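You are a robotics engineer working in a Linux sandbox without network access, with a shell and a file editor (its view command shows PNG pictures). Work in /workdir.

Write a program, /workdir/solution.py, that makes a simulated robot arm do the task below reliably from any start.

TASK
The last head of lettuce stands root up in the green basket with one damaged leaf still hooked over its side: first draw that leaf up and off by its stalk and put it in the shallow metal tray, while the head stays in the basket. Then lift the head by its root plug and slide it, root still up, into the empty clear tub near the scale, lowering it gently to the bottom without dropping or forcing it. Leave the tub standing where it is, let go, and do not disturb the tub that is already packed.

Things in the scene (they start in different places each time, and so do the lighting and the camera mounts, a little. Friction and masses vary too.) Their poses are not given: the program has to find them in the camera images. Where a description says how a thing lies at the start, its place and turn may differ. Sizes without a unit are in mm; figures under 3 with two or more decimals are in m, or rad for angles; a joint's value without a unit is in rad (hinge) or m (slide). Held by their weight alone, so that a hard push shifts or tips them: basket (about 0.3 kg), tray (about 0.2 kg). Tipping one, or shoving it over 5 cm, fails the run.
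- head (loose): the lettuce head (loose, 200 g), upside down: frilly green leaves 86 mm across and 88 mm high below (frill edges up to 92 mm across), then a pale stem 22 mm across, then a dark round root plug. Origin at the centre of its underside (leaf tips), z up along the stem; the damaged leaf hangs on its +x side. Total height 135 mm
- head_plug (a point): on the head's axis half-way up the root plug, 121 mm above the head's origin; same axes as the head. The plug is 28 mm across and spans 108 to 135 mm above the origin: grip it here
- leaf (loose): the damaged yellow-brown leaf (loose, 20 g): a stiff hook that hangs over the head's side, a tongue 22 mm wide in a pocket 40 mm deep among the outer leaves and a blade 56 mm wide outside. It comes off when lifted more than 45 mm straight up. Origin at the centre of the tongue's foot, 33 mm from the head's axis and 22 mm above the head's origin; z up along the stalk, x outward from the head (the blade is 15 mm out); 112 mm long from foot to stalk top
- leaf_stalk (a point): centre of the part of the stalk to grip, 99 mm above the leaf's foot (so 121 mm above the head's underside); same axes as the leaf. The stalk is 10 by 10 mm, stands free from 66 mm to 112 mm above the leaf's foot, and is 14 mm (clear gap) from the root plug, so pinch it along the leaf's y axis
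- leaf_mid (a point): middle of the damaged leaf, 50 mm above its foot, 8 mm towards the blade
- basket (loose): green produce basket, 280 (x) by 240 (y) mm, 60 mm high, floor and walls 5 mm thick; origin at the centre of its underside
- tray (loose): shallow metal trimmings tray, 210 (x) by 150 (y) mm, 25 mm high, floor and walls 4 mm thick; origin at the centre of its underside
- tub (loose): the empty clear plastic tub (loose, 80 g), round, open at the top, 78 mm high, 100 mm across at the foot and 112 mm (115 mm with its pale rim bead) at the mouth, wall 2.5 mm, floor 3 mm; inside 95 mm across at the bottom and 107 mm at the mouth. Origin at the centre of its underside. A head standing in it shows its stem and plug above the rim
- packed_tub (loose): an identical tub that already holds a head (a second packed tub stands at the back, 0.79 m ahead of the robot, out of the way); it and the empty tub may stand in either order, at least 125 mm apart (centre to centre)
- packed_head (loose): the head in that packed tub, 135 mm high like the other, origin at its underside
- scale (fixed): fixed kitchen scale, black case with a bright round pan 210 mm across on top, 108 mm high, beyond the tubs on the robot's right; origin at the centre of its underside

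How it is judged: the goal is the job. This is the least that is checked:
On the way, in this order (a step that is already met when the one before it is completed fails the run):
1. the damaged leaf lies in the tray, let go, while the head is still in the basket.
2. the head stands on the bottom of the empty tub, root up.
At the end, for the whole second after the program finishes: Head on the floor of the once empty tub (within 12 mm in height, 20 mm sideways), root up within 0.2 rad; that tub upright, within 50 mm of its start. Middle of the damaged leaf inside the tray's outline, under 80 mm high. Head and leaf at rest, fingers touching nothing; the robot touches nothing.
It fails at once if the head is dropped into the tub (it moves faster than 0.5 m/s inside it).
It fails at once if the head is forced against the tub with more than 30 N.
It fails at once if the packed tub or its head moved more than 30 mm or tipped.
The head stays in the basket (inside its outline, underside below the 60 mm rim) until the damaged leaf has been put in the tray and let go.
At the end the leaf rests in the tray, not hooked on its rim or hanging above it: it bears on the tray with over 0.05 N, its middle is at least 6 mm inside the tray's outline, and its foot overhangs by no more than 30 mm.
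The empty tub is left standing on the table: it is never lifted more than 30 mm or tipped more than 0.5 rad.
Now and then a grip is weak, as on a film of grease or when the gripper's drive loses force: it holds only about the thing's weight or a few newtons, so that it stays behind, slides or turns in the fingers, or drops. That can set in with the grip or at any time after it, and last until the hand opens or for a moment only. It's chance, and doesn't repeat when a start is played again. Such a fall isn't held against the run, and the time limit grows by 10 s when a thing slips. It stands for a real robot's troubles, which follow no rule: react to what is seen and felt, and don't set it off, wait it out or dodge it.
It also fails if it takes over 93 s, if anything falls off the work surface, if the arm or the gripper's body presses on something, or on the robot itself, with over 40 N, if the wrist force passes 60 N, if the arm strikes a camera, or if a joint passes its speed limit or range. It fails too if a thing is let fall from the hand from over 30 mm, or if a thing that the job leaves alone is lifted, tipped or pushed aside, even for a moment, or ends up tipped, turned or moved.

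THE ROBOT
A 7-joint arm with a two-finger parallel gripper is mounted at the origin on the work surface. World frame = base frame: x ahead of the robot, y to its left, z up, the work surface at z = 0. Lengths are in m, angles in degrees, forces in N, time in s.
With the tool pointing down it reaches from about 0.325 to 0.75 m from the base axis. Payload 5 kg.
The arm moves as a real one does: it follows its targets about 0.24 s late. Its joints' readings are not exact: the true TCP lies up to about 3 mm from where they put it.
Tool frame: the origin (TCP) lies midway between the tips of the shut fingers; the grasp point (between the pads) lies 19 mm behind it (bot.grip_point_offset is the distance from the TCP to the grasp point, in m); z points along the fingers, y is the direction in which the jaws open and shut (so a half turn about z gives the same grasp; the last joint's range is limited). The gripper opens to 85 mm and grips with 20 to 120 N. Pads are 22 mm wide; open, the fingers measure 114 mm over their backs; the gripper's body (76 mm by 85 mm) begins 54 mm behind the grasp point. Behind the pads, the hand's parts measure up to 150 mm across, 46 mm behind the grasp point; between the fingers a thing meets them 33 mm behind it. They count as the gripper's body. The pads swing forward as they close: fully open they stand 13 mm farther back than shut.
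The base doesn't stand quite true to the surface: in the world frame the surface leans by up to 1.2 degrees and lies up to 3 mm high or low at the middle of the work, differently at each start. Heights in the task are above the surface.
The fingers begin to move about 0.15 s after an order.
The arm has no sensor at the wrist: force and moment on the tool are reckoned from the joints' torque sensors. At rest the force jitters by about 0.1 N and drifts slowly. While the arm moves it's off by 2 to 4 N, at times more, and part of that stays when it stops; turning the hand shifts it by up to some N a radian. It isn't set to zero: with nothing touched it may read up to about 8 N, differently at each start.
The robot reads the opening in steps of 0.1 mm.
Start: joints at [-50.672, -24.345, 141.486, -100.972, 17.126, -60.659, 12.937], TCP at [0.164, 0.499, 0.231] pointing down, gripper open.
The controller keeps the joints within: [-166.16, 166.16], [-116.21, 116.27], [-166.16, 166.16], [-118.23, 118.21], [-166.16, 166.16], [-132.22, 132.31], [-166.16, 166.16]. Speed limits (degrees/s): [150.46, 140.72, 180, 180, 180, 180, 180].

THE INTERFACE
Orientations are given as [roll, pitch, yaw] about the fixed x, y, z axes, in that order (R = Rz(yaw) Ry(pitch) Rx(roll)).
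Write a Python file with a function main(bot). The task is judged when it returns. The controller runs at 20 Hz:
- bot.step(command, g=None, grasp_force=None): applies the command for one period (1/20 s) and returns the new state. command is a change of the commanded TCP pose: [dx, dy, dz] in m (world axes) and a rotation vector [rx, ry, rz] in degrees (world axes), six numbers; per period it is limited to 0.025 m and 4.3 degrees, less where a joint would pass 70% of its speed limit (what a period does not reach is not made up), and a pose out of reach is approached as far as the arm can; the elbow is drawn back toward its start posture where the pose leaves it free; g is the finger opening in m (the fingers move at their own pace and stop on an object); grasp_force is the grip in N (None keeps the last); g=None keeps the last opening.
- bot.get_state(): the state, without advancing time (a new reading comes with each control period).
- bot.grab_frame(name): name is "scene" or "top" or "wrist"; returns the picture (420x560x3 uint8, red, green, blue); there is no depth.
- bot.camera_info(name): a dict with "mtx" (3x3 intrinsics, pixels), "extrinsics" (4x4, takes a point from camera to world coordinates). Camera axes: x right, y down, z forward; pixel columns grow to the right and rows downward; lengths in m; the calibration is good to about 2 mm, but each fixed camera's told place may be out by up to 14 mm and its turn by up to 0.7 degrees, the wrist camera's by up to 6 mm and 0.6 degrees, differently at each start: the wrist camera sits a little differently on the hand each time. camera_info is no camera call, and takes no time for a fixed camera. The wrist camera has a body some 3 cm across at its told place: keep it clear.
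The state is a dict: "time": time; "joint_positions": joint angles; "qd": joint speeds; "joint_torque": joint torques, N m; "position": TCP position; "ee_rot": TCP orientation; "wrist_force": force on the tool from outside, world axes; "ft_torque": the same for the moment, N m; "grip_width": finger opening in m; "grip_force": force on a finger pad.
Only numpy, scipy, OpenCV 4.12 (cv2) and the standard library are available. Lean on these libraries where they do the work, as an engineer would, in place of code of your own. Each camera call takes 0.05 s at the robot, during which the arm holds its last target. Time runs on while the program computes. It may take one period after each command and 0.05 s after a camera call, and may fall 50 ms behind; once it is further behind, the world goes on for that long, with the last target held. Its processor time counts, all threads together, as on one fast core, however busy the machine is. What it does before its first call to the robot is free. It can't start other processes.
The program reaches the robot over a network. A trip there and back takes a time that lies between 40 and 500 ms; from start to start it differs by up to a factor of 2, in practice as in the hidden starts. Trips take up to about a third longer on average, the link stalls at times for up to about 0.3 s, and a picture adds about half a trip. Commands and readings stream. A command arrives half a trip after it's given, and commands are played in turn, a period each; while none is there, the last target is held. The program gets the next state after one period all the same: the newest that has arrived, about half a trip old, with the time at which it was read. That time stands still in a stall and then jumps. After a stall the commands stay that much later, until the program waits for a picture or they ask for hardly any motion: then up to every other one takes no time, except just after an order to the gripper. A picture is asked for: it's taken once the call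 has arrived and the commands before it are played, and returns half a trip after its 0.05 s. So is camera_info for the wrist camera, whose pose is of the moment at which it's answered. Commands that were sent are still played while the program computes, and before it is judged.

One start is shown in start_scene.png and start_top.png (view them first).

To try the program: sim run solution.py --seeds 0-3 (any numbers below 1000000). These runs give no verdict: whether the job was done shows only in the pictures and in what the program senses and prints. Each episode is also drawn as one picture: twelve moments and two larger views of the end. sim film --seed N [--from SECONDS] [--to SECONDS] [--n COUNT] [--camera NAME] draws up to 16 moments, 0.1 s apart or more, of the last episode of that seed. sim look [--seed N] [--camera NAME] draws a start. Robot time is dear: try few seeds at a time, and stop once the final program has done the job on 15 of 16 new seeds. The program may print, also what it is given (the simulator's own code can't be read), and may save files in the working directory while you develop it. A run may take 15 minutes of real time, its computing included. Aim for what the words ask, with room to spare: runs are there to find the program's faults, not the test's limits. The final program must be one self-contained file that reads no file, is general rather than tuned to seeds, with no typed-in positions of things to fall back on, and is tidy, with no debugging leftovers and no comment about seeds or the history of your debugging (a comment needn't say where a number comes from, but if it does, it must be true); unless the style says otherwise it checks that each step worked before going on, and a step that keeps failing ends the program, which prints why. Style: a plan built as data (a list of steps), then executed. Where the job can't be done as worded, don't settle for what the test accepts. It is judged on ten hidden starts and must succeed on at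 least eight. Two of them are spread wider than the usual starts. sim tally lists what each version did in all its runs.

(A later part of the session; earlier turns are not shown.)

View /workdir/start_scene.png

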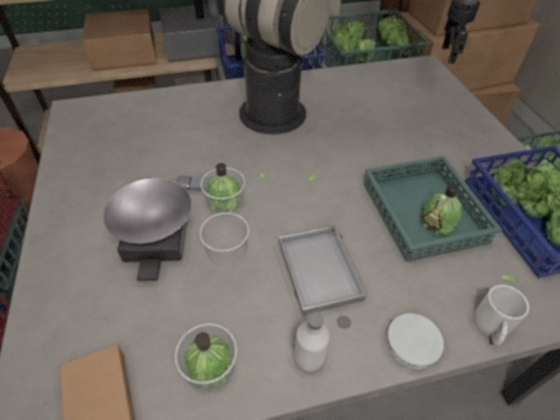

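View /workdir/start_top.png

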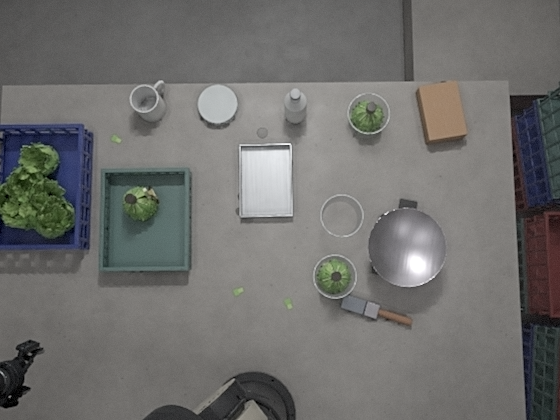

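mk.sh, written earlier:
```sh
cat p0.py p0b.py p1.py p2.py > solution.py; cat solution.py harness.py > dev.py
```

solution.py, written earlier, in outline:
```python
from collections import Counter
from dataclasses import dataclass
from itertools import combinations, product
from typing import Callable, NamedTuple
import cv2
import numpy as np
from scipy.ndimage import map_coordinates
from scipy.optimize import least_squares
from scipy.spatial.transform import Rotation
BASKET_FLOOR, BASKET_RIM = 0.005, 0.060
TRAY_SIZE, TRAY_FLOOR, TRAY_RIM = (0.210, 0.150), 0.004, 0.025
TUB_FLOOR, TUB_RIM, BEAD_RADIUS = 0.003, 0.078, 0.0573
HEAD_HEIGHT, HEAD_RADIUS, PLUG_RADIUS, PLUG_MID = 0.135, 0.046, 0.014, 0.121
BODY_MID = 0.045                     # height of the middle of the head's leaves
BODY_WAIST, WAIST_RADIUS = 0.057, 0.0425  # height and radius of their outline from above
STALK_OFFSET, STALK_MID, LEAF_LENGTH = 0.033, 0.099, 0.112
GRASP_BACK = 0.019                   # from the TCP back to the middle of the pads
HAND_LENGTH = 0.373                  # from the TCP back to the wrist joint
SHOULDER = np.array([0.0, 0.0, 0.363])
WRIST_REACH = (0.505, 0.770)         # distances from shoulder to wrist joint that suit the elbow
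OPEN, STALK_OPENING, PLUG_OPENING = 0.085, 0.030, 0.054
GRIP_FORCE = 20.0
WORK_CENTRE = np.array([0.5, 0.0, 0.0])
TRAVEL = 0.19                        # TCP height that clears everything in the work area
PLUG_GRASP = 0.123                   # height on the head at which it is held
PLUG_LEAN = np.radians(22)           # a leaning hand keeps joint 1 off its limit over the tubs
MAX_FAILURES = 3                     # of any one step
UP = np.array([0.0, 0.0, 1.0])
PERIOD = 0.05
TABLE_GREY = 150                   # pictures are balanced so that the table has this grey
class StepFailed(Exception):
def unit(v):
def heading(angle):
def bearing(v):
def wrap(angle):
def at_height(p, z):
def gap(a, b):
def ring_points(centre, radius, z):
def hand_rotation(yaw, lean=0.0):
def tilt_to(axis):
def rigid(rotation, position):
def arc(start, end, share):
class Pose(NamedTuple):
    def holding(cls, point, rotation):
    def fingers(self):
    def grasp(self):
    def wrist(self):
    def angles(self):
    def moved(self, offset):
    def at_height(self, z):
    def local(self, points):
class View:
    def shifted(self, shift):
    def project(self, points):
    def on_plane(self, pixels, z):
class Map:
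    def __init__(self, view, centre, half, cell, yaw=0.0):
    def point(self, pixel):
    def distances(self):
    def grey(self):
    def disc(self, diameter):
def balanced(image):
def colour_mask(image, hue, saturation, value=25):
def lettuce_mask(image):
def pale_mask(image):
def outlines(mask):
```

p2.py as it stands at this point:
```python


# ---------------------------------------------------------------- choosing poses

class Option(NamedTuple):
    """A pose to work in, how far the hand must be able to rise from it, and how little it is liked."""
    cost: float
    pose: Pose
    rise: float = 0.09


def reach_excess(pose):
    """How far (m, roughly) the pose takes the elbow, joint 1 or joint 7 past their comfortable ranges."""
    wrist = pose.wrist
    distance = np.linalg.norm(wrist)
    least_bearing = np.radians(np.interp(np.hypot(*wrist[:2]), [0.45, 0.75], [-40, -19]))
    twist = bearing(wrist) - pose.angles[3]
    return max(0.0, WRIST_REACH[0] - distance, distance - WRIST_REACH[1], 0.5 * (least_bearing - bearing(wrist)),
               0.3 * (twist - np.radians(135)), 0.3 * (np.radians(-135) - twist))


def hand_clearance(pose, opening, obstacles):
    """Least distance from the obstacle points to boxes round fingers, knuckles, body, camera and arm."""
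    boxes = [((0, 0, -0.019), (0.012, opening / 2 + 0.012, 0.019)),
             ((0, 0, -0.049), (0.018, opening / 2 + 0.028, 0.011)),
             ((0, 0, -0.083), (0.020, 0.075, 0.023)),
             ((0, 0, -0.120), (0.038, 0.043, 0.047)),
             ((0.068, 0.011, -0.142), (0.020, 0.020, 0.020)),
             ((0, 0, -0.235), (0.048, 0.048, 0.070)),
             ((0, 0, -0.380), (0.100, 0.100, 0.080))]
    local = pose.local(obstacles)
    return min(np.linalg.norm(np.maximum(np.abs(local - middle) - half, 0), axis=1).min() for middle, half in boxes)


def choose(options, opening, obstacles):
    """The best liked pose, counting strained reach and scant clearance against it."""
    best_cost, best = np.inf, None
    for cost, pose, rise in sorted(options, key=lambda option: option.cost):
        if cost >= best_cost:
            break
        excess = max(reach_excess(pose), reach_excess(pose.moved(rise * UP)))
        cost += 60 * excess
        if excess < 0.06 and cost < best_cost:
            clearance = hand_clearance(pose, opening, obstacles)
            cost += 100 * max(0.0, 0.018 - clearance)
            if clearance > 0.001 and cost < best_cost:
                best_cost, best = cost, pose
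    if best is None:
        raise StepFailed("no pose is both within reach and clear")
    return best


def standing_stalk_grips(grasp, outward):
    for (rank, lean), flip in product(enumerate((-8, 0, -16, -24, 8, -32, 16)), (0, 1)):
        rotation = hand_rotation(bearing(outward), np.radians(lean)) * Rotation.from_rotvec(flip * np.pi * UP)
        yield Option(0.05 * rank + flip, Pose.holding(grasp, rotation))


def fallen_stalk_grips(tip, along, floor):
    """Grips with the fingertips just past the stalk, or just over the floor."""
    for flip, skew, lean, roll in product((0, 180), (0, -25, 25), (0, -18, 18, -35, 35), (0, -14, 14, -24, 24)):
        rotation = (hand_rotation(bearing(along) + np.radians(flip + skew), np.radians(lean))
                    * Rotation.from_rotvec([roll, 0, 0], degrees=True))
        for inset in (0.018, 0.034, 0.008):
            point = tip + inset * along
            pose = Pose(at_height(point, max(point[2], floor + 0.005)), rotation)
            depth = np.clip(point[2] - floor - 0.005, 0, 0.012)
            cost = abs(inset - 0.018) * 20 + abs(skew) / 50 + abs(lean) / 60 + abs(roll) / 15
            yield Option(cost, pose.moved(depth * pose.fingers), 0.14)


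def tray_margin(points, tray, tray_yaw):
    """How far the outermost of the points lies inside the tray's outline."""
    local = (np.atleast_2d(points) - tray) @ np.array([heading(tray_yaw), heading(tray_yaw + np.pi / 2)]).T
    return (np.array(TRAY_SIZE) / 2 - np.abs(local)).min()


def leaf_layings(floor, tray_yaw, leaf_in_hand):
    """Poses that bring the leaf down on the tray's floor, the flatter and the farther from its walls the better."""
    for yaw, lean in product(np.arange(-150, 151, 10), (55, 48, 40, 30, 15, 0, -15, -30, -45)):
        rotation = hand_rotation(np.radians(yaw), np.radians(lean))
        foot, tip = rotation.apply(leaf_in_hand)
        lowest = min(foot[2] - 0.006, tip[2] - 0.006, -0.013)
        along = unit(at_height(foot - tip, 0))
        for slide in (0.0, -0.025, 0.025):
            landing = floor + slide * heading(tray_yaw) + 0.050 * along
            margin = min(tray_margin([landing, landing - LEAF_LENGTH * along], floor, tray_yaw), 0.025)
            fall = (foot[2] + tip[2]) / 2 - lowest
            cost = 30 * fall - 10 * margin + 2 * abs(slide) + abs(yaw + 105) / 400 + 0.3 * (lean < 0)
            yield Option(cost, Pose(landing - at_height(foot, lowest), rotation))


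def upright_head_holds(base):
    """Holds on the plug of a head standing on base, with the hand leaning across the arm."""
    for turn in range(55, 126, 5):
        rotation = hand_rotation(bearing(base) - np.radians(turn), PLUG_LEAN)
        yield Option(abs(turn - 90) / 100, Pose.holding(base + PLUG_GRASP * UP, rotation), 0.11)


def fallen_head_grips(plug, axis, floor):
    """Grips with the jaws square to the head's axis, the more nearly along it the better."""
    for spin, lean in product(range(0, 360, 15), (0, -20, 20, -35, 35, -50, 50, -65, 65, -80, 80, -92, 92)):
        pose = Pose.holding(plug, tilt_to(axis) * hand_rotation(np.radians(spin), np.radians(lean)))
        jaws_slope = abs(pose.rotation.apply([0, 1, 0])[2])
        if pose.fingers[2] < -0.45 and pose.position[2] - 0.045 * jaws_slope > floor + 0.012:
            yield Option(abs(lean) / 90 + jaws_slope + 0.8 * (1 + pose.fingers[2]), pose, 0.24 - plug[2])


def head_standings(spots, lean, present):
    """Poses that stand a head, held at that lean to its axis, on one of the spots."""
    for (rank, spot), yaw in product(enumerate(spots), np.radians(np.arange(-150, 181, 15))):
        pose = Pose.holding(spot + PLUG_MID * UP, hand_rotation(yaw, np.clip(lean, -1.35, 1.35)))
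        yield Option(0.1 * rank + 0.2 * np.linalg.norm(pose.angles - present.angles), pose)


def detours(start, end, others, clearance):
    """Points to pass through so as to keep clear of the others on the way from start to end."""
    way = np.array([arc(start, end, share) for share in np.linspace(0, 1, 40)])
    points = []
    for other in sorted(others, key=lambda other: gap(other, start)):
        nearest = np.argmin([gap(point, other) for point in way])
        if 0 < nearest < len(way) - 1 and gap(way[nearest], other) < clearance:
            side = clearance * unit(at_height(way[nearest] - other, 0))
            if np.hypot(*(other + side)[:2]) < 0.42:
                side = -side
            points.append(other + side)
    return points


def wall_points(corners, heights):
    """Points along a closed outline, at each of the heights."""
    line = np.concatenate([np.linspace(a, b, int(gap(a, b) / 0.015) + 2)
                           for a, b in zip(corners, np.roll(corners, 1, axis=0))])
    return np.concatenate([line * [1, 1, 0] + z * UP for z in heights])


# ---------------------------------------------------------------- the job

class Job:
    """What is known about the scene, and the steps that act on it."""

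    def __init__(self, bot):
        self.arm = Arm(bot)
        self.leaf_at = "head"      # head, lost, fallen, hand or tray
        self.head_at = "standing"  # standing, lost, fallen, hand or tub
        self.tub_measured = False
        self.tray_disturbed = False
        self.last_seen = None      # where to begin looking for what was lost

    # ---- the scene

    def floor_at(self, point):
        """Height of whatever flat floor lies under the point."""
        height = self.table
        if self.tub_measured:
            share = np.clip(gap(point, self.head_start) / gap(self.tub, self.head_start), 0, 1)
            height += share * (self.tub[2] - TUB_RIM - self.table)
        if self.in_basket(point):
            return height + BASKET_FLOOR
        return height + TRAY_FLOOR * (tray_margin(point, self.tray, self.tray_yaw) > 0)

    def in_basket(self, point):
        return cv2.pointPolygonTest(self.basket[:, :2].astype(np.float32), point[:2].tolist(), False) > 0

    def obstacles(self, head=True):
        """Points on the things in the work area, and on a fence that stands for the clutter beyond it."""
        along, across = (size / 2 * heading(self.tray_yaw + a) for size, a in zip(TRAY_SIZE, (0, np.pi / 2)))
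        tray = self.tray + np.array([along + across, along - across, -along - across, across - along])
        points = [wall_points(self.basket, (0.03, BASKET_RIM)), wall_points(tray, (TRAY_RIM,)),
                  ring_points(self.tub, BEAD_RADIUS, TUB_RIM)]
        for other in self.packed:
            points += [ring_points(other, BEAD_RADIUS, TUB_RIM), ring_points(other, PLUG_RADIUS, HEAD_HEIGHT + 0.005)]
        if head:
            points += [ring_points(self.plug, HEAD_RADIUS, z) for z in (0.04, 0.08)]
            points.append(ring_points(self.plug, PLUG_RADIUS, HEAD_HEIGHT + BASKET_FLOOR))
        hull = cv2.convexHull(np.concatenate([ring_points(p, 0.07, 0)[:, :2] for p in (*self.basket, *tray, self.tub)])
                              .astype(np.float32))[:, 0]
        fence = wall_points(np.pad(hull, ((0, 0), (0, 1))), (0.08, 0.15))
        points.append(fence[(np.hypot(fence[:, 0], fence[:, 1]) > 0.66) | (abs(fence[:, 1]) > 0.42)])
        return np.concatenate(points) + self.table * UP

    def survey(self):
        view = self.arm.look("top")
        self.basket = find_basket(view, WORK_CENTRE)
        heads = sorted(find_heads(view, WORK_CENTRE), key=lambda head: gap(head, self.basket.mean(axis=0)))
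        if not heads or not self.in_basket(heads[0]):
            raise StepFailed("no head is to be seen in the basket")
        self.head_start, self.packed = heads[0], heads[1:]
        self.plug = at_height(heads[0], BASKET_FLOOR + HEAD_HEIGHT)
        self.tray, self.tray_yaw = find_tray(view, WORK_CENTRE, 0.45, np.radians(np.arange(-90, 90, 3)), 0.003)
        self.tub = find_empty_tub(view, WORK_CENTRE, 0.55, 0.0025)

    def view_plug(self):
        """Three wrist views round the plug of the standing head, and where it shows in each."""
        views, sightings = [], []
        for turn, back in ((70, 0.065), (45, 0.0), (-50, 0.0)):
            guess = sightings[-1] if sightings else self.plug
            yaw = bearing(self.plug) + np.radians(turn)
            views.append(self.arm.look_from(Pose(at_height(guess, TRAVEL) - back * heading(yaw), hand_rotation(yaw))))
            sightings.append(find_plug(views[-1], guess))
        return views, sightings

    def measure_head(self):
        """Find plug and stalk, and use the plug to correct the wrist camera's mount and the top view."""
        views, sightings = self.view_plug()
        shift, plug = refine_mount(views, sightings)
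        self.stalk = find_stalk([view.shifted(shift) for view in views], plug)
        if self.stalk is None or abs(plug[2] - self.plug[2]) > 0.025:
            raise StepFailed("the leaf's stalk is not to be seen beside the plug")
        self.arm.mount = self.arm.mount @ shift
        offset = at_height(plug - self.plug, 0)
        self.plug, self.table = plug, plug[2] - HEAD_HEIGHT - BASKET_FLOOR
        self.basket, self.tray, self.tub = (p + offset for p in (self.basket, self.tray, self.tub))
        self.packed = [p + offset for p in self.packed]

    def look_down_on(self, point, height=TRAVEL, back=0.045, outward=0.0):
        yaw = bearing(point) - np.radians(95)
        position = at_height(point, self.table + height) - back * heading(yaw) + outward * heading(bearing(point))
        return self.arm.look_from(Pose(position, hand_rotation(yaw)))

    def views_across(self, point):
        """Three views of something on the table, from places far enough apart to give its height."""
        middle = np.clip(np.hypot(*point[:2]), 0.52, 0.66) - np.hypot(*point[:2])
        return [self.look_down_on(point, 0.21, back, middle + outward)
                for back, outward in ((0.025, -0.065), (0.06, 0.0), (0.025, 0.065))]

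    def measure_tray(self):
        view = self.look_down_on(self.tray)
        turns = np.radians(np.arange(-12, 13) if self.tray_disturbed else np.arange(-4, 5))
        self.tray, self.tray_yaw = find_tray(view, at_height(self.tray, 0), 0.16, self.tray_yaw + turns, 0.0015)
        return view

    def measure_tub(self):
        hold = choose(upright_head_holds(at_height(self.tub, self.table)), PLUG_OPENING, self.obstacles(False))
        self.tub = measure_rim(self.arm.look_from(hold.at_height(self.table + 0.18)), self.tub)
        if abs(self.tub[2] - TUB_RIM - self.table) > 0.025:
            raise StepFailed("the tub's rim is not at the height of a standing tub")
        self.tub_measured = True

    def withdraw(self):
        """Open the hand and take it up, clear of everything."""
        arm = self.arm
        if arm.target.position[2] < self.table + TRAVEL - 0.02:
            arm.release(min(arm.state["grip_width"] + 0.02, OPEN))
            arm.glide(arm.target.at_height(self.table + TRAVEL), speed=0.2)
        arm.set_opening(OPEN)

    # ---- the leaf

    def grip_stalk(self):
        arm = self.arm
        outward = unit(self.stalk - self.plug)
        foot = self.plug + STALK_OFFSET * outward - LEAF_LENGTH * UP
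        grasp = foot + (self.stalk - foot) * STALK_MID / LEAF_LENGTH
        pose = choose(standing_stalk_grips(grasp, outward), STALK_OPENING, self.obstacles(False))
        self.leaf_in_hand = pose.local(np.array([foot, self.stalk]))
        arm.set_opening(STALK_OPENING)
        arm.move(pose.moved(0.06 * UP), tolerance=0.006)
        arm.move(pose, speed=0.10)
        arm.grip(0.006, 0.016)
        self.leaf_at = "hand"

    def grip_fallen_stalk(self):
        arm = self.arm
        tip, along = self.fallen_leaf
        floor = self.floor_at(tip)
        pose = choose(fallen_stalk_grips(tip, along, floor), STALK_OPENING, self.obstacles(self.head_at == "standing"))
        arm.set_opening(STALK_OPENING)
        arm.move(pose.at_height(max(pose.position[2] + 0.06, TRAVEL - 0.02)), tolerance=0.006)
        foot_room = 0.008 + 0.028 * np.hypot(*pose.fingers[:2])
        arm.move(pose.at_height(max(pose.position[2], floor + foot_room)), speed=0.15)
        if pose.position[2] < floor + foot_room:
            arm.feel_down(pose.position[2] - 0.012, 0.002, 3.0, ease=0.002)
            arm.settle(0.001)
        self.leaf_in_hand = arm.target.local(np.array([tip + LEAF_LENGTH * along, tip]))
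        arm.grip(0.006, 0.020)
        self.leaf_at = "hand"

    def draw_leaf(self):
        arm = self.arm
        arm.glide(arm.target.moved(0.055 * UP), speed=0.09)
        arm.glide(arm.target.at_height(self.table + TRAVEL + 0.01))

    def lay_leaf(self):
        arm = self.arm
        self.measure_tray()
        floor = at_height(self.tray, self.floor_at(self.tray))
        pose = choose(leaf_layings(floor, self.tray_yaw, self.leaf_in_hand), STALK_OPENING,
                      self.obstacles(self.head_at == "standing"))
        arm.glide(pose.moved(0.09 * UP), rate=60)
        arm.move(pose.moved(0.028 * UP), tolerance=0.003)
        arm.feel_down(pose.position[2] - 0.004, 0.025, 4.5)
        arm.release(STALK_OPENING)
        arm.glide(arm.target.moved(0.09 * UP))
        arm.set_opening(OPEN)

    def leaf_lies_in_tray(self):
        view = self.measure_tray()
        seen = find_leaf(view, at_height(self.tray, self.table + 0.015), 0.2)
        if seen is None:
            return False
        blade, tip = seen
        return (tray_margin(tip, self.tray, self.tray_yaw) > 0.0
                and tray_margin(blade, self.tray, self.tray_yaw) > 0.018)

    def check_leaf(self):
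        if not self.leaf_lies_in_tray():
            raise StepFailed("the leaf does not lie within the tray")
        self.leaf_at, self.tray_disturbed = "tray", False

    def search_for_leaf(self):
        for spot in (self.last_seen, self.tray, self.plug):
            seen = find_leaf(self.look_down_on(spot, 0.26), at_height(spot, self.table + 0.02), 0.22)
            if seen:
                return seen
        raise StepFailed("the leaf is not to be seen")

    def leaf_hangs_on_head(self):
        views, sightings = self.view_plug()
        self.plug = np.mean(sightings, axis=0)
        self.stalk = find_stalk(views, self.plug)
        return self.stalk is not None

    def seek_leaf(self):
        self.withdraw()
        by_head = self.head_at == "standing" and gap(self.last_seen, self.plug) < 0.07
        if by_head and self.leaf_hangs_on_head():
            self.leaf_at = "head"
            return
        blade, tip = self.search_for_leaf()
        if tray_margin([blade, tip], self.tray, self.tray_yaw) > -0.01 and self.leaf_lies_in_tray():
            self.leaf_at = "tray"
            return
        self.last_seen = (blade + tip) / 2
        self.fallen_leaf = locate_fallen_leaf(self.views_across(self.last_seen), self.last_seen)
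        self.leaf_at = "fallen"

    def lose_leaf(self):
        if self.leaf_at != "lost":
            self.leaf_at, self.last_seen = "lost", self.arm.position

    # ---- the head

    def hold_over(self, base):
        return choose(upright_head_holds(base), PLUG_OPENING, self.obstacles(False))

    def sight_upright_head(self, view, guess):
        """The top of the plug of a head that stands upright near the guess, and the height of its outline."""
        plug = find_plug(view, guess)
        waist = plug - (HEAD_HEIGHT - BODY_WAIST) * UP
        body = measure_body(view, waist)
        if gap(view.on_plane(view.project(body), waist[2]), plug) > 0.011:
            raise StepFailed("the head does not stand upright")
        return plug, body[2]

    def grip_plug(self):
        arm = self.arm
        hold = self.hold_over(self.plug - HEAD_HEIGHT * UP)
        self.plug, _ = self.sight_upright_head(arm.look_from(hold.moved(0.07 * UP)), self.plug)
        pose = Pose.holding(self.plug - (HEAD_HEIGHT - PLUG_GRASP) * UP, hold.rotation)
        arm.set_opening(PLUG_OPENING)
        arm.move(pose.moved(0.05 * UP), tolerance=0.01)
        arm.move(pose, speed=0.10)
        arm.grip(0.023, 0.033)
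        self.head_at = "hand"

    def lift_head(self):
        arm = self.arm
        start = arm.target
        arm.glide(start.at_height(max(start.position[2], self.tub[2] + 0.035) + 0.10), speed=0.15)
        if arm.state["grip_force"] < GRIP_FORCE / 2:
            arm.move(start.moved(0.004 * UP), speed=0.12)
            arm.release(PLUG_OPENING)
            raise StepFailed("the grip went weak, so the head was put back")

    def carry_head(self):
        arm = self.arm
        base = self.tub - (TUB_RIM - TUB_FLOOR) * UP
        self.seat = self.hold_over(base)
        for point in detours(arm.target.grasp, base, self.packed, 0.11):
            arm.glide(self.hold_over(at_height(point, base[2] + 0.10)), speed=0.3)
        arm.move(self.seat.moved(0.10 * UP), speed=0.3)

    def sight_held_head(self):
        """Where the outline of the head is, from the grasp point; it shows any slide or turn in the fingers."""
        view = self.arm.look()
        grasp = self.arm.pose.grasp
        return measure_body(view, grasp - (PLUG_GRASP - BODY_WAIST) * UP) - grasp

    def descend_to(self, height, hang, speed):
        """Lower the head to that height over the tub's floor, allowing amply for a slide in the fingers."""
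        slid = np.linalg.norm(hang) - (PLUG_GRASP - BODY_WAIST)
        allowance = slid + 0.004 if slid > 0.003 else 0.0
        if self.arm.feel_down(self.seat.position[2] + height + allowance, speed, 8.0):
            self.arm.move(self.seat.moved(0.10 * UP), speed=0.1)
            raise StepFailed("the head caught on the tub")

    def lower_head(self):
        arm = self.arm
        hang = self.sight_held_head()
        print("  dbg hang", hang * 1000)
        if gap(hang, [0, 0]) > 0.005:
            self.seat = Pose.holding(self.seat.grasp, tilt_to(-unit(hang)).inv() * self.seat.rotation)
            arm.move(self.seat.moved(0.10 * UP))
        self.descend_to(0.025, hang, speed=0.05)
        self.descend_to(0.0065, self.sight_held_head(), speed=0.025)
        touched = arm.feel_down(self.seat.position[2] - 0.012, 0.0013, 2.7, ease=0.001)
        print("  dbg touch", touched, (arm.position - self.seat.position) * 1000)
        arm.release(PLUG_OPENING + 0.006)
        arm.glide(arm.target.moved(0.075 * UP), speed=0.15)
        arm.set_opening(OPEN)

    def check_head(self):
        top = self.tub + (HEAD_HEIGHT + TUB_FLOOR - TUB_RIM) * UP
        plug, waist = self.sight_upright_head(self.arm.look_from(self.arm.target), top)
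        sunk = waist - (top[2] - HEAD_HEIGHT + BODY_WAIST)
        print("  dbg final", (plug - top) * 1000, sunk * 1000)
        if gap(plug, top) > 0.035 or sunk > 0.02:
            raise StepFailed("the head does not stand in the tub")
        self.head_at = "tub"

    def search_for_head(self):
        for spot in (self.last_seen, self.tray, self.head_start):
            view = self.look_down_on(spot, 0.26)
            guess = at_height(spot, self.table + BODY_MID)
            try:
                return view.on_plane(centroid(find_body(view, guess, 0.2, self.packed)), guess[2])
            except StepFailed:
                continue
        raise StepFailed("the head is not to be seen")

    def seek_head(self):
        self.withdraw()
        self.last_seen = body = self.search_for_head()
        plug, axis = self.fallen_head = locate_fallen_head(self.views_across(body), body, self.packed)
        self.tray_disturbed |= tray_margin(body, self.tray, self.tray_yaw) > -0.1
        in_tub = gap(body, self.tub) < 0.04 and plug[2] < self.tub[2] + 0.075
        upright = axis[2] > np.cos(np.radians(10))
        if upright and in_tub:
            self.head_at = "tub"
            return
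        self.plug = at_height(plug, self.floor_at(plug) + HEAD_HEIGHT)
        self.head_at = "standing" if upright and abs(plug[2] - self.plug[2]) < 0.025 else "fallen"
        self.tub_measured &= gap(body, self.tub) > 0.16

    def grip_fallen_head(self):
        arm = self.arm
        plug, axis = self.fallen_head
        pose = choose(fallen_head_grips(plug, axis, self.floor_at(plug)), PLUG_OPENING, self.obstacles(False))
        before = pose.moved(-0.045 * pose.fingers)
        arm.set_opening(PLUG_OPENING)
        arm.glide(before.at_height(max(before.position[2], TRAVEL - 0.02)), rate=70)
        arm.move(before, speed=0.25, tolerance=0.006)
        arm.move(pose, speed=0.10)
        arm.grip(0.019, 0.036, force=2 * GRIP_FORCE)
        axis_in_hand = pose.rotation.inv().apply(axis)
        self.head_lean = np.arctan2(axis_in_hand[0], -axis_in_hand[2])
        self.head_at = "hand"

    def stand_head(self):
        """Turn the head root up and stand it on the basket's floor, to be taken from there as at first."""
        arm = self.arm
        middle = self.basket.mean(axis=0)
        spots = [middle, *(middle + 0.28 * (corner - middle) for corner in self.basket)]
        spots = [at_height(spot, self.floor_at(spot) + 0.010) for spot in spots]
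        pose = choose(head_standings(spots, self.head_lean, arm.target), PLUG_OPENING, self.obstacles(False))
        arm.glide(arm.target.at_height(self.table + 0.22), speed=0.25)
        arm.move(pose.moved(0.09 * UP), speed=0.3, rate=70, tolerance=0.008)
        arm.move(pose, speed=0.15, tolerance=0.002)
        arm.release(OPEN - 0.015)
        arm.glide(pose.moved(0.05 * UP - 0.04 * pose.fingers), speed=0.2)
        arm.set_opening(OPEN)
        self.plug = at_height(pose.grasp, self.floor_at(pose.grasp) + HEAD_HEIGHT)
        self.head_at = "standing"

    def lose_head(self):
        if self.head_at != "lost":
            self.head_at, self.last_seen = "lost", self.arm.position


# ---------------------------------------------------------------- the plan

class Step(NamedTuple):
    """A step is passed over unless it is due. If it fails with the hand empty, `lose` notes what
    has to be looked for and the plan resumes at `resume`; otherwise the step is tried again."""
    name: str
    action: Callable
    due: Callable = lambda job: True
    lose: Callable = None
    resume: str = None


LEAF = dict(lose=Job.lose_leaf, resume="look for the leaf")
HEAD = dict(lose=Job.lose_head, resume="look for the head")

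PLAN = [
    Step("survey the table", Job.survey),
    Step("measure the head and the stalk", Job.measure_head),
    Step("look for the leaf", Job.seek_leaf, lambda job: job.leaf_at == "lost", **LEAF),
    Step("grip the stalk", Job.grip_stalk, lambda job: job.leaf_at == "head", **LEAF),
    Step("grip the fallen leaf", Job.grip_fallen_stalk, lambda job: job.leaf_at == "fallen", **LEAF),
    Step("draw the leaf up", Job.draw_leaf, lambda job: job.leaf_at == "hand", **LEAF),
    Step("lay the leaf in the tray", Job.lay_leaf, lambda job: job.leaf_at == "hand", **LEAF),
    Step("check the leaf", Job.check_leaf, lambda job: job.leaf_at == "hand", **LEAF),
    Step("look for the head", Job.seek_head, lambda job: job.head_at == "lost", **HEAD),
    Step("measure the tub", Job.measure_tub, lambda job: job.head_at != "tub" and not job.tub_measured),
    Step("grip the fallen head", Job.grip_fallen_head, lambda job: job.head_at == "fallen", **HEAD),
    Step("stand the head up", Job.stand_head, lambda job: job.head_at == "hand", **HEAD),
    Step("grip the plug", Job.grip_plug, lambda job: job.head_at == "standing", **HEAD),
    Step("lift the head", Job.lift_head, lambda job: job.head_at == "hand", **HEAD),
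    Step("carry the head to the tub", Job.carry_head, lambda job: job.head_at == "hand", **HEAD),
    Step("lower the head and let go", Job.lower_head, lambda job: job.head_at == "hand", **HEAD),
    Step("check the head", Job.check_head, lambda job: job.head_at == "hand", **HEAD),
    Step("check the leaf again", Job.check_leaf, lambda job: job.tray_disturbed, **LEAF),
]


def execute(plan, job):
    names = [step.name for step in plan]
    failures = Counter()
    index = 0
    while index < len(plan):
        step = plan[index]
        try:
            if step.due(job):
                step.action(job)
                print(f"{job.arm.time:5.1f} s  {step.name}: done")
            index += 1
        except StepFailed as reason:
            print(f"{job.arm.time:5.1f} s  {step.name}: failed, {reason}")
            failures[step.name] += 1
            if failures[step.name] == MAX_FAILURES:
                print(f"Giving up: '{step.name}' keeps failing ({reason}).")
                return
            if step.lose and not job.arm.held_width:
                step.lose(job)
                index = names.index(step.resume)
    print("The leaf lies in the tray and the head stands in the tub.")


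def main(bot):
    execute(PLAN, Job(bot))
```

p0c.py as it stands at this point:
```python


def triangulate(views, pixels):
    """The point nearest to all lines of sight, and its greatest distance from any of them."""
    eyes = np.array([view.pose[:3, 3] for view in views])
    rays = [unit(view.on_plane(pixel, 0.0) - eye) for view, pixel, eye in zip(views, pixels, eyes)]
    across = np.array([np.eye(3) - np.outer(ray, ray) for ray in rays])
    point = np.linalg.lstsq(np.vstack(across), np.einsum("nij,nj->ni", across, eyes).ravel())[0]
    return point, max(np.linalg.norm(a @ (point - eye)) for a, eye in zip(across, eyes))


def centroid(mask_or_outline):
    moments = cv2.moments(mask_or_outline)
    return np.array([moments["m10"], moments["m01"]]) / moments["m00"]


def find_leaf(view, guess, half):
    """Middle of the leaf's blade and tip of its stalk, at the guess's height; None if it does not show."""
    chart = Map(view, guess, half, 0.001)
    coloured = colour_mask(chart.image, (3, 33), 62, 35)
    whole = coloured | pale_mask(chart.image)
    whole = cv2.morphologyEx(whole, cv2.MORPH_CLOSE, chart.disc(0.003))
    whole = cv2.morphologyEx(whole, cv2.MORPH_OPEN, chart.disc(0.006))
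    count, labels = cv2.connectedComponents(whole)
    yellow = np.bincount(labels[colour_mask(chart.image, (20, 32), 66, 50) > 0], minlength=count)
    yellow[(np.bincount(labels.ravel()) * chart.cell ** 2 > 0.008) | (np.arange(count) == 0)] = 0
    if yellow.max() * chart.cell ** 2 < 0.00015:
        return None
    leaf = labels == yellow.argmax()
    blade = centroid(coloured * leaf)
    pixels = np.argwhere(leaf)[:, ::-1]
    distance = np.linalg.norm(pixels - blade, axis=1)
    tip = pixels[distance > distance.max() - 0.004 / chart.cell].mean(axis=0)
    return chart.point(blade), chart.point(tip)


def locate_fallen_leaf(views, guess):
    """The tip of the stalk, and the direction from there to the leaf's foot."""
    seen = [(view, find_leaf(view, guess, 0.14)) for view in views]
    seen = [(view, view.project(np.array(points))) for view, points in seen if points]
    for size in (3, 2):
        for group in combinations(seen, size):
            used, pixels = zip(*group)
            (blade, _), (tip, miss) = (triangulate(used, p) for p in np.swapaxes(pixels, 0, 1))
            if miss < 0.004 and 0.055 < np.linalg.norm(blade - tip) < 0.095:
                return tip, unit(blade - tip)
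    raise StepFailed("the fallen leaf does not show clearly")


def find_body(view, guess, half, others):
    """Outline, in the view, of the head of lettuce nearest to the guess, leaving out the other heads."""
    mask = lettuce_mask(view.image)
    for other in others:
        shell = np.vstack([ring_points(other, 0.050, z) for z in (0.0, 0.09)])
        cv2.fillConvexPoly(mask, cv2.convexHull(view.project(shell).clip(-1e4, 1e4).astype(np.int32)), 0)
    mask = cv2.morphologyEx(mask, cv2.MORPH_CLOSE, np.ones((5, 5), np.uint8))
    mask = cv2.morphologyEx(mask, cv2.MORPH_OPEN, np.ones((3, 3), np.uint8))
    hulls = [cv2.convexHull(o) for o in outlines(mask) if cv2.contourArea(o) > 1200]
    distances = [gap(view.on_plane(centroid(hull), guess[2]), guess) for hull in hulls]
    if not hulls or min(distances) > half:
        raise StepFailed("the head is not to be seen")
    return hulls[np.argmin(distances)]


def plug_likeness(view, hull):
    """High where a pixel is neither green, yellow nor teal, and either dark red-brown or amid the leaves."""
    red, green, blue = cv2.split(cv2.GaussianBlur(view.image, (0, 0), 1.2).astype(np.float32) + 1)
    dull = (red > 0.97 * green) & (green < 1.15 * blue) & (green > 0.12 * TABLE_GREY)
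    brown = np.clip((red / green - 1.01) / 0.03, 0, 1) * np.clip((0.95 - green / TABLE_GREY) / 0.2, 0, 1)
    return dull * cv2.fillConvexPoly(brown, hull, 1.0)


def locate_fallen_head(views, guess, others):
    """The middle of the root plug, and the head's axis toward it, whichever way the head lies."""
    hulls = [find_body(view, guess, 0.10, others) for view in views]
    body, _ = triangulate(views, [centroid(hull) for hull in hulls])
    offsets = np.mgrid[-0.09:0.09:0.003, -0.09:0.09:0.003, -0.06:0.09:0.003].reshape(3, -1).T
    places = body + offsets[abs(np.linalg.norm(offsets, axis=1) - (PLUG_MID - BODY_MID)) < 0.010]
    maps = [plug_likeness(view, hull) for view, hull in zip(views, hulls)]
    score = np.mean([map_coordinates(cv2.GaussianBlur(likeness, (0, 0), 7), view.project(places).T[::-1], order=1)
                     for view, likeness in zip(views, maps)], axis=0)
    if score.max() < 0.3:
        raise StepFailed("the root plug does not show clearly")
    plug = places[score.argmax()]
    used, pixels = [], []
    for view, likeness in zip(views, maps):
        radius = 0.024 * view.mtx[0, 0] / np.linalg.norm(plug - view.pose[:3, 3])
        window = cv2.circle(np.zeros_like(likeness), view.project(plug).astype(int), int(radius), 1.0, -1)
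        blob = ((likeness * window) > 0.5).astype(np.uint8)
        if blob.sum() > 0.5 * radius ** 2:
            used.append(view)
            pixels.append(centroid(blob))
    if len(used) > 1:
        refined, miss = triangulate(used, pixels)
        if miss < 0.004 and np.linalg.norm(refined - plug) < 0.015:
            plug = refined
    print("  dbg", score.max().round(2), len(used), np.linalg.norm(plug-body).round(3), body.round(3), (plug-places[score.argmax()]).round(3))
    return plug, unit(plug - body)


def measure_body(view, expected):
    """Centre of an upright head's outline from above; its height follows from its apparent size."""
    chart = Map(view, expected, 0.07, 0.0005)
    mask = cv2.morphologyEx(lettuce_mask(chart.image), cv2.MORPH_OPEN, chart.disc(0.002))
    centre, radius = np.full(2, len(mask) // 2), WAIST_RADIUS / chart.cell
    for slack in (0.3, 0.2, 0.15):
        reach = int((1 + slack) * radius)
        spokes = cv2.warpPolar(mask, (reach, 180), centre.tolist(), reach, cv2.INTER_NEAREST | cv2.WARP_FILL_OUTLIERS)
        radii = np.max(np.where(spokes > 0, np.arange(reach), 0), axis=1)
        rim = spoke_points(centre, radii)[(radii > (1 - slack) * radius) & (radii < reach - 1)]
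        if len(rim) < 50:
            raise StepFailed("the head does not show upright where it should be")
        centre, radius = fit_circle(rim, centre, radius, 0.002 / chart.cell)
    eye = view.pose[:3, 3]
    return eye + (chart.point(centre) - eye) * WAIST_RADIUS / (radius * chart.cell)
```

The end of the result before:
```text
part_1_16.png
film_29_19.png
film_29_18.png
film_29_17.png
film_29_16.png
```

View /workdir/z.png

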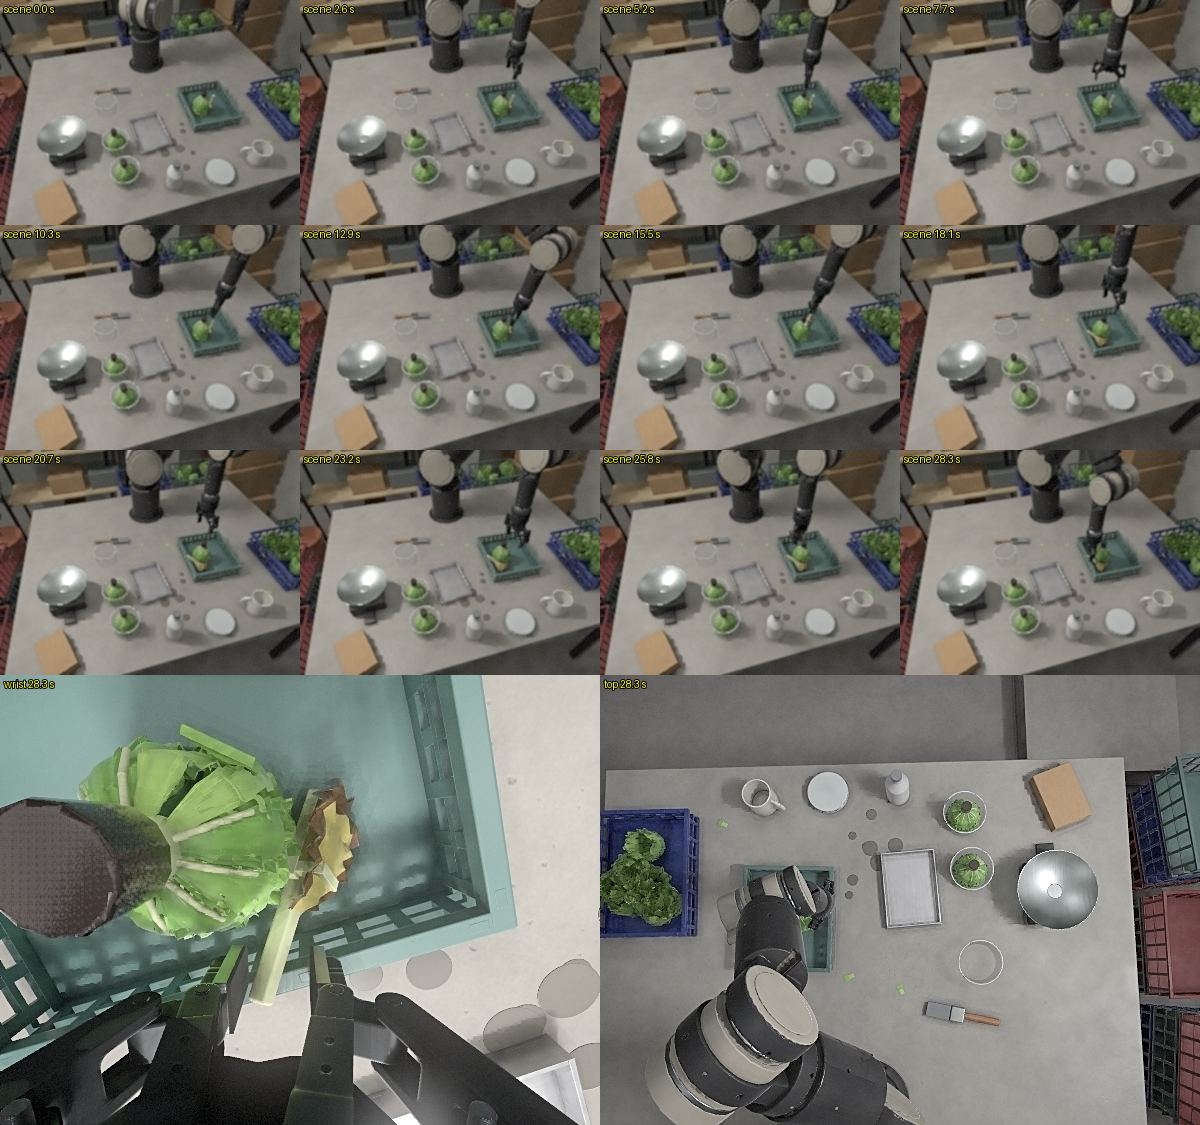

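```bash
cd /workdir; python3 - <<'E'
s=open('p2.py').read()
a=s.index("        floor = self.floor_at(tip)"); b=s.index("        self.leaf_in_hand = arm.target")
s=s[:a]+'''        middle = tip + 0.018 * along
        support = self.support_at(middle)
        pose = choose(fallen_stalk_grips(tip, along, support), STALK_OPENING, self.obstacles(self.head_at == "standing"))
        arm.set_opening(STALK_OPENING)
        arm.move(pose.at_height(max(pose.position[2] + 0.06, TRAVEL - 0.02)), tolerance=0.006)
        self.reach_down(pose.at_height(min(pose.position[2], middle[2] - 0.012)), support, STALK_OPENING)
'''+s[b:]
s=s.replace('''    # ---- the leaf
''','''    def reach_down(self, pose, support, opening):
        """Go to the pose, by feel where the fingertips come near the support, and stop if they touch."""
        arm = self.arm
        lowest_safe = support + 0.008 + fingertip_droop(pose, opening)
        arm.move(pose.at_height(max(pose.position[2], lowest_safe)), speed=0.12)
        if pose.position[2] < lowest_safe:
            arm.feel_down(pose.position[2], 0.0018, 3.0, ease=0.0025)
            arm.settle(0.001)

    # ---- the leaf
''')
s=s.replace('''    def in_basket(''','''    def support_at(self, point):
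        """Height of the floor under the point, or of a rim beside it that the fingertips could land on."""
        points = self.obstacles(False)
        near = (np.hypot(*(points - point)[:, :2].T) < 0.035) & (points[:, 2] < point[2] + 0.010)
        return points[near, 2].max(initial=self.floor_at(point))

    def in_basket(''')
s=s.replace("wall_points(self.basket, (0.03, BASKET_RIM)), wall_points(tray, (TRAY_RIM,)),","wall_points(self.basket, (BASKET_RIM,)), wall_points(inner, (BASKET_RIM,)),\n                  wall_points(tray, (TRAY_RIM,)),")
s=s.replace("        points = [wall_points(self.basket","        inner = self.basket + 0.09 * (self.basket.mean(axis=0) - self.basket)\n        points = [wall_points(self.basket")
s=s.replace('''def choose(''','''def fingertip_droop(pose, opening):
    """How far the lowest corner of the open fingertips lies below the TCP."""
    return np.abs(pose.rotation.as_matrix()[2, :2]) @ [0.011, opening / 2 + 0.008]


def choose(''')
a=s.index("        pose = Pose.holding(plug, tilt_to"); b=s.index("def head_standings")
s=s[:a]+'''        rotation = tilt_to(axis) * hand_rotation(np.radians(spin), np.radians(lean))
        jaws_slope, fingers_slope = rotation.as_matrix()[2, 1:]
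        for shallower in (0.0, 0.010):
            pose = Pose.holding(plug - shallower * rotation.apply(UP), rotation)
            if fingers_slope < -0.45 and pose.position[2] - fingertip_droop(pose, PLUG_OPENING) > floor:
                cost = abs(lean) / 90 + abs(jaws_slope) + 0.8 * (1 + fingers_slope) + 50 * shallower
                yield Option(cost, pose, 0.24 - plug[2])


'''+s[b:]
s=s.replace("        pose = choose(fallen_head_grips(plug, axis, self.floor_at(plug)), PLUG_OPENING","        support = self.support_at(plug)\n        pose = choose(fallen_head_grips(plug, axis, support), PLUG_OPENING")
s=s.replace('''        arm.move(pose, speed=0.10)
        arm.grip(0.019, 0.036, force=2 * GRIP_FORCE)
        axis_in_hand = pose.rotation.inv().apply(axis)
        self.head_lean = np.arctan2(axis_in_hand[0], -axis_in_hand[2])
''','''        self.reach_down(pose, support, PLUG_OPENING)
        arm.grip(0.019, 0.036, force=2 * GRIP_FORCE)
        self.head_in_hand = arm.target.local(np.array([plug - PLUG_MID * axis, plug]))
''')
a=s.index("def head_standings"); b=s.index("def detours")
s=s[:a]+'''def head_standings(spots, head_in_hand, present):
    """Poses that stand the head on one of the spots, upright or near enough for it to right itself."""
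    base, plug = head_in_hand
    lean = np.clip(np.arctan2(plug[0] - base[0], base[2] - plug[2]), -1.35, 1.35)
    for (rank, spot), yaw in product(enumerate(spots), np.radians(np.arange(-150, 181, 15))):
        rotation = hand_rotation(yaw, lean)
        pose = Pose(spot + PLUG_MID * UP - rotation.apply(plug), rotation)
        yield Option(0.1 * rank + 0.2 * np.linalg.norm(pose.angles - present.angles), pose)


'''+s[b:]
s=s.replace("head_standings(spots, self.head_lean,","head_standings(spots, self.head_in_hand,").replace("self.floor_at(spot) + 0.010","self.floor_at(spot) + 0.013")
s=s.replace('''            point = tip + inset * along
            pose = Pose(at_height(point, max(point[2], floor + 0.005)), rotation)
            depth = np.clip(point[2] - floor - 0.005, 0, 0.012)
''','''            pose = Pose(tip + inset * along + 0.010 * rotation.apply(UP), rotation)
            height = max(pose.position[2], floor + 0.004 + fingertip_droop(pose, STALK_OPENING))
''').replace("yield Option(cost, pose.moved(depth * pose.fingers), 0.14)","yield Option(cost + 100 * (height - pose.position[2]), pose.at_height(height), 0.14)")
open('p2.py','w').write(s)
s=open('p0c.py').read()
a=s.index("    whole = coloured |"); b=s.index("    blade = centroid")
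s=s[:a]+'''    pale = pale_mask(chart.image)
    whole = cv2.morphologyEx(coloured | pale, cv2.MORPH_CLOSE, chart.disc(0.003))
    count, labels = cv2.connectedComponents(cv2.morphologyEx(whole, cv2.MORPH_OPEN, chart.disc(0.006)))
    both = np.min([np.bincount(labels[mask > 0], minlength=count) for mask in (coloured, pale)], axis=0)
    both[np.bincount(labels.ravel()) * chart.cell ** 2 > 0.008] = 0
    if both.max() * chart.cell ** 2 < 0.00015:
        return None
    leaf = labels == both.argmax()
'''+s[b:]
open('p0c.py','w').write(s)
E
sh mk.sh; python3 t3.py 2>&1| grep leaf; cat > t8.py <<'E'
from solution import *
import pickle,glob,os
np.set_printoptions(precision=3,suppress=True,linewidth=200)
for f in sorted(glob.glob('d/r_*'),key=os.path.getmtime)[4:]:
    log,views,d=pickle.load(open(f,'rb')); o=[]
    for w in views[4:]:
        wd=[x[2]['grip_width'] for x in log if x[2]['time']<=w[0]+.06][-1:]; H=w[4]
        if wd[0]>.08 and gap(H[:3,3],d['tray'])<.1 and H[2,2]<-.99 and H[2,3]<.205:
            r=find_leaf(View(*w[1:4]),at_height(d['tray'],d['table']+.015),.2)
            o.append(r and ([round(float(tray_margin(p,d['tray'],d['tray_yaw'])),3) for p in r],gap(*r).round(3)))
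    print(f,o)
E
python3 t8.py;  export OMP_NUM_THREADS=1; python3 dry.py head 60 | grep 'FAIL\|fail\|cpu\|elbow'; python3 dry.py leaf 60 | grep 'FAIL\|fail\|cpu\|elbow'
```

```text
leaf [ 0.753  0.115 -0.001] [-0.976 -0.166  0.141] -0.007045229557559231
leaf [0.445 0.063 0.023] [ 0.965 -0.223  0.142] 0.0013933631688595226
d/r_543_185.pkl []
d/r_359_264.pkl [([0.051, 0.017], np.float64(0.081))]
d/r_505_232.pkl [([0.049, 0.021], np.float64(0.081))]
d/r_606_123.pkl [([0.054, 0.025], np.float64(0.083))]
d/r_554_265.pkl [([0.054, 0.018], np.float64(0.082))]
d/r_584_194.pkl [([0.055, 0.019], np.float64(0.081))]
d/r_627_229.pkl [([0.047, 0.026], np.float64(0.083)), ([0.047, 0.027], np.float64(0.083)), ([0.048, 0.026], np.float64(0.083)), ([0.048, 0.026], np.float64(0.084))]
d/r_478_310.pkl [([0.048, 0.021], np.float64(0.081))]
d/r_513_156.pkl [([0.049, 0.026], np.float64(0.081)), ([0.05, 0.024], np.float64(0.082))]
d/r_637_247.pkl [([0.053, 0.034], np.float64(0.079)), ([0.041, 0.05], np.float64(0.082))]
d/r_471_142.pkl [([0.049, 0.02], np.float64(0.083))]
d/r_497_285.pkl [([0.051, 0.018], np.float64(0.082))]
d/r_550_251.pkl [([0.059, 0.047], np.float64(0.083))]
12 26 [0.45 0.28] [ 0.46 -0.03] [ 0.66 -0.17] ['FAIL grip_fallen_head no pose is b (array([ 0.66, -0.01,  0.06]), array([0.4, 0.8, 0.5]), array([0.48, 0.31, 0.06]))']
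36 28 [0.51 0.18] [ 0.54 -0.05] [ 0.67 -0.23] ['FAIL grip_fallen_head no pose is b (array([0.5 , 0.17, 0.06]), array([-0.4, -0.9,  0.2]), array([0.47, 0.19, 0.06]))']
38 67 [0.57 0.17] [ 0.4  -0.05] [ 0.49 -0.27] ['elbow 0.27']
47 31 [0.6  0.23] [ 0.49 -0.12] [ 0.49 -0.37] ['FAIL grip_fallen_head no pose is b (array([0.61, 0.09, 0.06]), array([0.9, 0.4, 0.1]), array([0.61, 0.27, 0.06]))']
49 28 [0.5  0.25] [ 0.39 -0.  ] [ 0.52 -0.37] ['FAIL grip_fallen_head no pose is b (array([0.47, 0.26, 0.06]), array([-0.6,  0.8,  0.2]), array([0.51, 0.23, 0.06]))']
51 29 [0.63 0.15] [ 0.46 -0.04] [ 0.49 -0.27] ['FAIL grip_fallen_head no pose is b (array([ 0.62, -0.  ,  0.06]), array([0.9, 0.4, 0.1]), array([0.66, 0.17, 0.06]))']
head t 63.88333333333333 fail 5
38 16 [0.57 0.17] [ 0.4  -0.05] [ 0.49 -0.27] ['FAIL grip_fallen_stalk no pose is b (array([0.51, 0.15, 0.11]), array([-0.1, -1. ,  0. ]), array([0.54, 0.16, 0.06]))']
41 15 [0.61 0.3 ] [ 0.49 -0.06] [ 0.43 -0.24] ['FAIL grip_fallen_stalk no pose is b (array([0.62, 0.2 , 0.1 ]), array([0.9, 0.4, 0. ]), array([0.66, 0.27, 0.06]))']
42 12 [0.66 0.22] [ 0.68 -0.01] [ 0.38 -0.28] ['FAIL grip_fallen_stalk no pose is b (array([0.66, 0.14, 0.1 ]), array([-1. ,  0.2,  0. ]), array([0.61, 0.2 , 0.06]))']
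43 14 [0.53 0.15] [ 0.46 -0.09] [ 0.49 -0.28] ['FAIL grip_fallen_stalk no pose is b (array([0.56, 0.05, 0.09]), array([1. , 0.2, 0. ]), array([0.58, 0.12, 0.06]))']
52 34 [0.58 0.19] [ 0.68 -0.08] [ 0.42 -0.14] ['lay_leaf lost 14', 'lay_leaf lost 13', 'FAIL lay_leaf the arm cann (array([0.68, 0.07, 0.09]), array([-0.9, -0.4,  0. ]), array([0.57, 0.23, 0.06]))']
leaf t 35.583333333333336 fail 5
```

```bash
cd /workdir; sed -i 's/support = self.support_at(plug)/support = self.support_at(plug - PLUG_RADIUS * UP)/' p2.py; sed -i "s/SPAN=(25,55)/SPAN=(38,60)/" mk.sh; sh mk.sh; sim run il.py --seeds 16,20,21 | grep -v 'drawn\|printed\|survey\|hang'; sim run ih.py --seeds 22-24 | grep -v 'drawn\|printed\|survey\|stalk: done\|leaf.*: done\|hang'
```

```text
seed 16: stopped at 93.01 s: out of time (93.01 s, 0.23 s of it while the program computed)
  peaks (forces smoothed over 0.04 s; joint_speed as a share of its limit): {'wrist_N': 36.62, 'joint_speed': 0.55}
      8.2 s  measure the head and the stalk: done
     12.9 s  grip the stalk: done
     14.3 s  draw the leaf up: done
      inject 55 [0.553 0.164 0.197]
     16.5 s  lay the leaf in the tray: failed, it slipped out of the fingers
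     23.5 s  look for the leaf: done
     33.2 s  grip the fallen leaf: failed, the fingers closed to 0 mm
     43.2 s  look for the leaf: done
     54.2 s  grip the fallen leaf: done
     56.0 s  draw the leaf up: done
     63.8 s  lay the leaf in the tray: done
     65.9 s  check the leaf: done
     68.2 s  measure the tub: done
     74.0 s  grip the plug: done
     75.2 s  lift the head: done
     78.4 s  carry the head to the tub: done
      dbg touch True [-0.457  0.133 -2.421]
seed 20: ran (94.32 s, 0.15 s of it while the program computed)
  peaks (forces smoothed over 0.04 s; joint_speed as a share of its limit): {'wrist_N': 18.63, 'joint_speed': 0.42}
      8.5 s  measure the head and the stalk: done
     13.6 s  grip the stalk: done
     14.9 s  draw the leaf up: done
      inject 58 [0.488 0.118 0.193]
     17.2 s  lay the leaf in the tray: failed, it slipped out of the fingers
     24.2 s  look for the leaf: done
     39.3 s  grip the fallen leaf: done
     41.1 s  draw the leaf up: done
     51.1 s  lay the leaf in the tray: done
     52.9 s  check the leaf: done
     54.9 s  measure the tub: done
     60.3 s  grip the plug: done
     61.4 s  lift the head: failed, it slipped out of the fingers
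      dbg 0.93 3 0.089 [0.449 0.099 0.047] [0.001 0.    0.005]
     67.7 s  look for the head: done
     72.5 s  grip the plug: done
     73.7 s  lift the head: done
     76.8 s  carry the head to the tub: done
      dbg touch True [-0.044  0.15  -2.311]
     91.8 s  lower the head and let go: done
      dbg final [-1.342 -1.336  0.   ] 2.6024755352335727
     92.8 s  check the head: done
    The leaf lies in the tray and the head stands in the tub.
    d/r_452_88.pkl qmin [-151.  -55.  113. -118.   -6.  -72.  -64.] qmax [-51.  -8. 162. -81.  45. -33. 131.] {'table': np.float64(-0.005234851641900652), 'tub': array([ 0.563, -0.271,  0.081]), 'fallen_leaf': (array([0.484, 0.205, 0.01 ]), array([ 0.345, -0.913,  0.216])), 'fallen_head': (array([0.447, 0.102, 0.136]), array([-0.018,  0.039,  0.999]))}
seed 21: ran (24.31 s, 0.09 s of it while the program computed)
  peaks (forces smoothed over 0.04 s; joint_speed as a share of its limit): {'wrist_N': 0.75, 'joint_speed': 0.38}
      8.0 s  measure the head and the stalk: failed, the leaf's stalk is not to be seen beside the plug
     15.6 s  measure the head and the stalk: failed, the leaf's stalk is not to be seen beside the plug
     22.9 s  measure the head and the stalk: failed, the leaf's stalk is not to be seen beside the plug
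    Giving up: 'measure the head and the stalk' keeps failing (the leaf's stalk is not to be seen beside the plug).
    d/r_625_179.pkl qmin [-134.  -51.  133. -101.   13.  -69.  -64.] qmax [-51. -24. 162. -76.  37. -61.  50.] {'tub': array([ 0.625, -0.225,  0.078])}
3 run
seed 22: ran (76.0 s, 0.15 s of it while the program computed)
  peaks (forces smoothed over 0.04 s; joint_speed as a share of its limit): {'wrist_N': 23.3, 'joint_speed': 0.47}
     28.6 s  measure the tub: done
     35.0 s  grip the plug: done
     36.2 s  lift the head: done
      inject 54 [0.559 0.116 0.21 ]
     38.6 s  carry the head to the tub: failed, it slipped out of the fingers
      dbg 0.88 3 0.086 [ 0.518 -0.059  0.041] [0.001 0.    0.002]
     45.5 s  look for the head: done
     50.3 s  grip the plug: done
     51.5 s  lift the head: done
     53.9 s  carry the head to the tub: done
      dbg touch True [ 0.01  -0.005  0.254]
     71.3 s  lower the head and let go: done
      dbg final [-0.418  0.829  0.   ] 4.91392572474391
     72.4 s  check the head: done
    The leaf lies in the tray and the head stands in the tub.
    d/r_538_269.pkl qmin [-146.  -78.  114. -118.    3.  -80.  -63.] qmax [-51. -16. 159. -62.  46. -45. 144.] {'table': np.float64(-0.00907192195700637), 'tub': array([ 0.353, -0.285,  0.075]), 'fallen_head': (array([ 0.52 , -0.056,  0.126]), array([0.015, 0.037, 0.999]))}
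seed 23: ran (94.47 s, 0.21 s of it while the program computed)
  peaks (forces smoothed over 0.04 s; joint_speed as a share of its limit): {'wrist_N': 29.92, 'joint_speed': 0.42}
     25.2 s  measure the tub: done
     31.2 s  grip the plug: done
     32.4 s  lift the head: done
      inject 46 [0.489 0.263 0.22 ]
     34.4 s  carry the head to the tub: failed, it slipped out of the fingers
      dbg 1.0 3 0.09 [0.558 0.161 0.107] [-0.001 -0.001  0.006]
     42.1 s  look for the head: done
     45.6 s  grip the fallen head: done
     46.4 s  stand the head up: failed, it slipped out of the fingers
      dbg 0.99 3 0.089 [0.557 0.16  0.108] [-0.    -0.001  0.005]
     53.1 s  look for the head: done
     59.8 s  grip the fallen head: done
     64.8 s  stand the head up: done
     72.1 s  grip the plug: done
     73.2 s  lift the head: done
     77.0 s  carry the head to the tub: done
      dbg touch True [ 0.005 -0.108 -0.388]
     89.7 s  lower the head and let go: done
      dbg final [-1.214 -0.553  0.   ] 2.731685150143992
     90.8 s  check the head: done
    The leaf lies in the tray and the head stands in the tub.
    d/r_464_285.pkl qmin [-144.  -85.  112. -106.    3. -101.  -75.] qmax [-51. -24. 162. -45.  41. -45. 143.] {'table': np.float64(-0.00039408071651025455), 'tub': array([ 0.586, -0.218,  0.085]), 'fallen_head': (array([0.556, 0.162, 0.197]), array([-0.005,  0.022,  1.   ]))}
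seed 24: ran (76.62 s, 0.15 s of it while the program computed)
  peaks (forces smoothed over 0.04 s; joint_speed as a share of its limit): {'wrist_N': 13.05, 'joint_speed': 0.53}
     24.2 s  measure the tub: done
     29.5 s  grip the plug: done
     30.6 s  lift the head: done
      inject 46 [0.546 0.073 0.209]
     32.6 s  carry the head to the tub: failed, it slipped out of the fingers
      dbg 0.85 3 0.078 [ 0.707 -0.084  0.048] [-0.001  0.    -0.001]
     38.8 s  look for the head: done
     40.6 s  measure the tub: done
     45.9 s  grip the fallen head: done
     52.3 s  stand the head up: done
     57.3 s  grip the plug: done
     58.3 s  lift the head: done
     61.5 s  carry the head to the tub: done
      dbg touch True [ 0.07   0.031 -1.03 ]
     74.4 s  lower the head and let go: done
      dbg final [-0.059 -2.541  0.   ] 5.329785814055514
     75.2 s  check the head: done
    The leaf lies in the tray and the head stands in the tub.
    d/r_465_167.pkl qmin [-157. -102.  119. -117.    4.  -92.  -56.] qmax [-51. -18. 160. -23.  46. -44. 136.] {'table': np.float64(-0.0004697656464328582), 'tub': array([ 0.66 , -0.204,  0.075]), 'fallen_head': (array([ 0.781, -0.108,  0.054]), array([ 0.951, -0.302,  0.069]))}
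3 run
```

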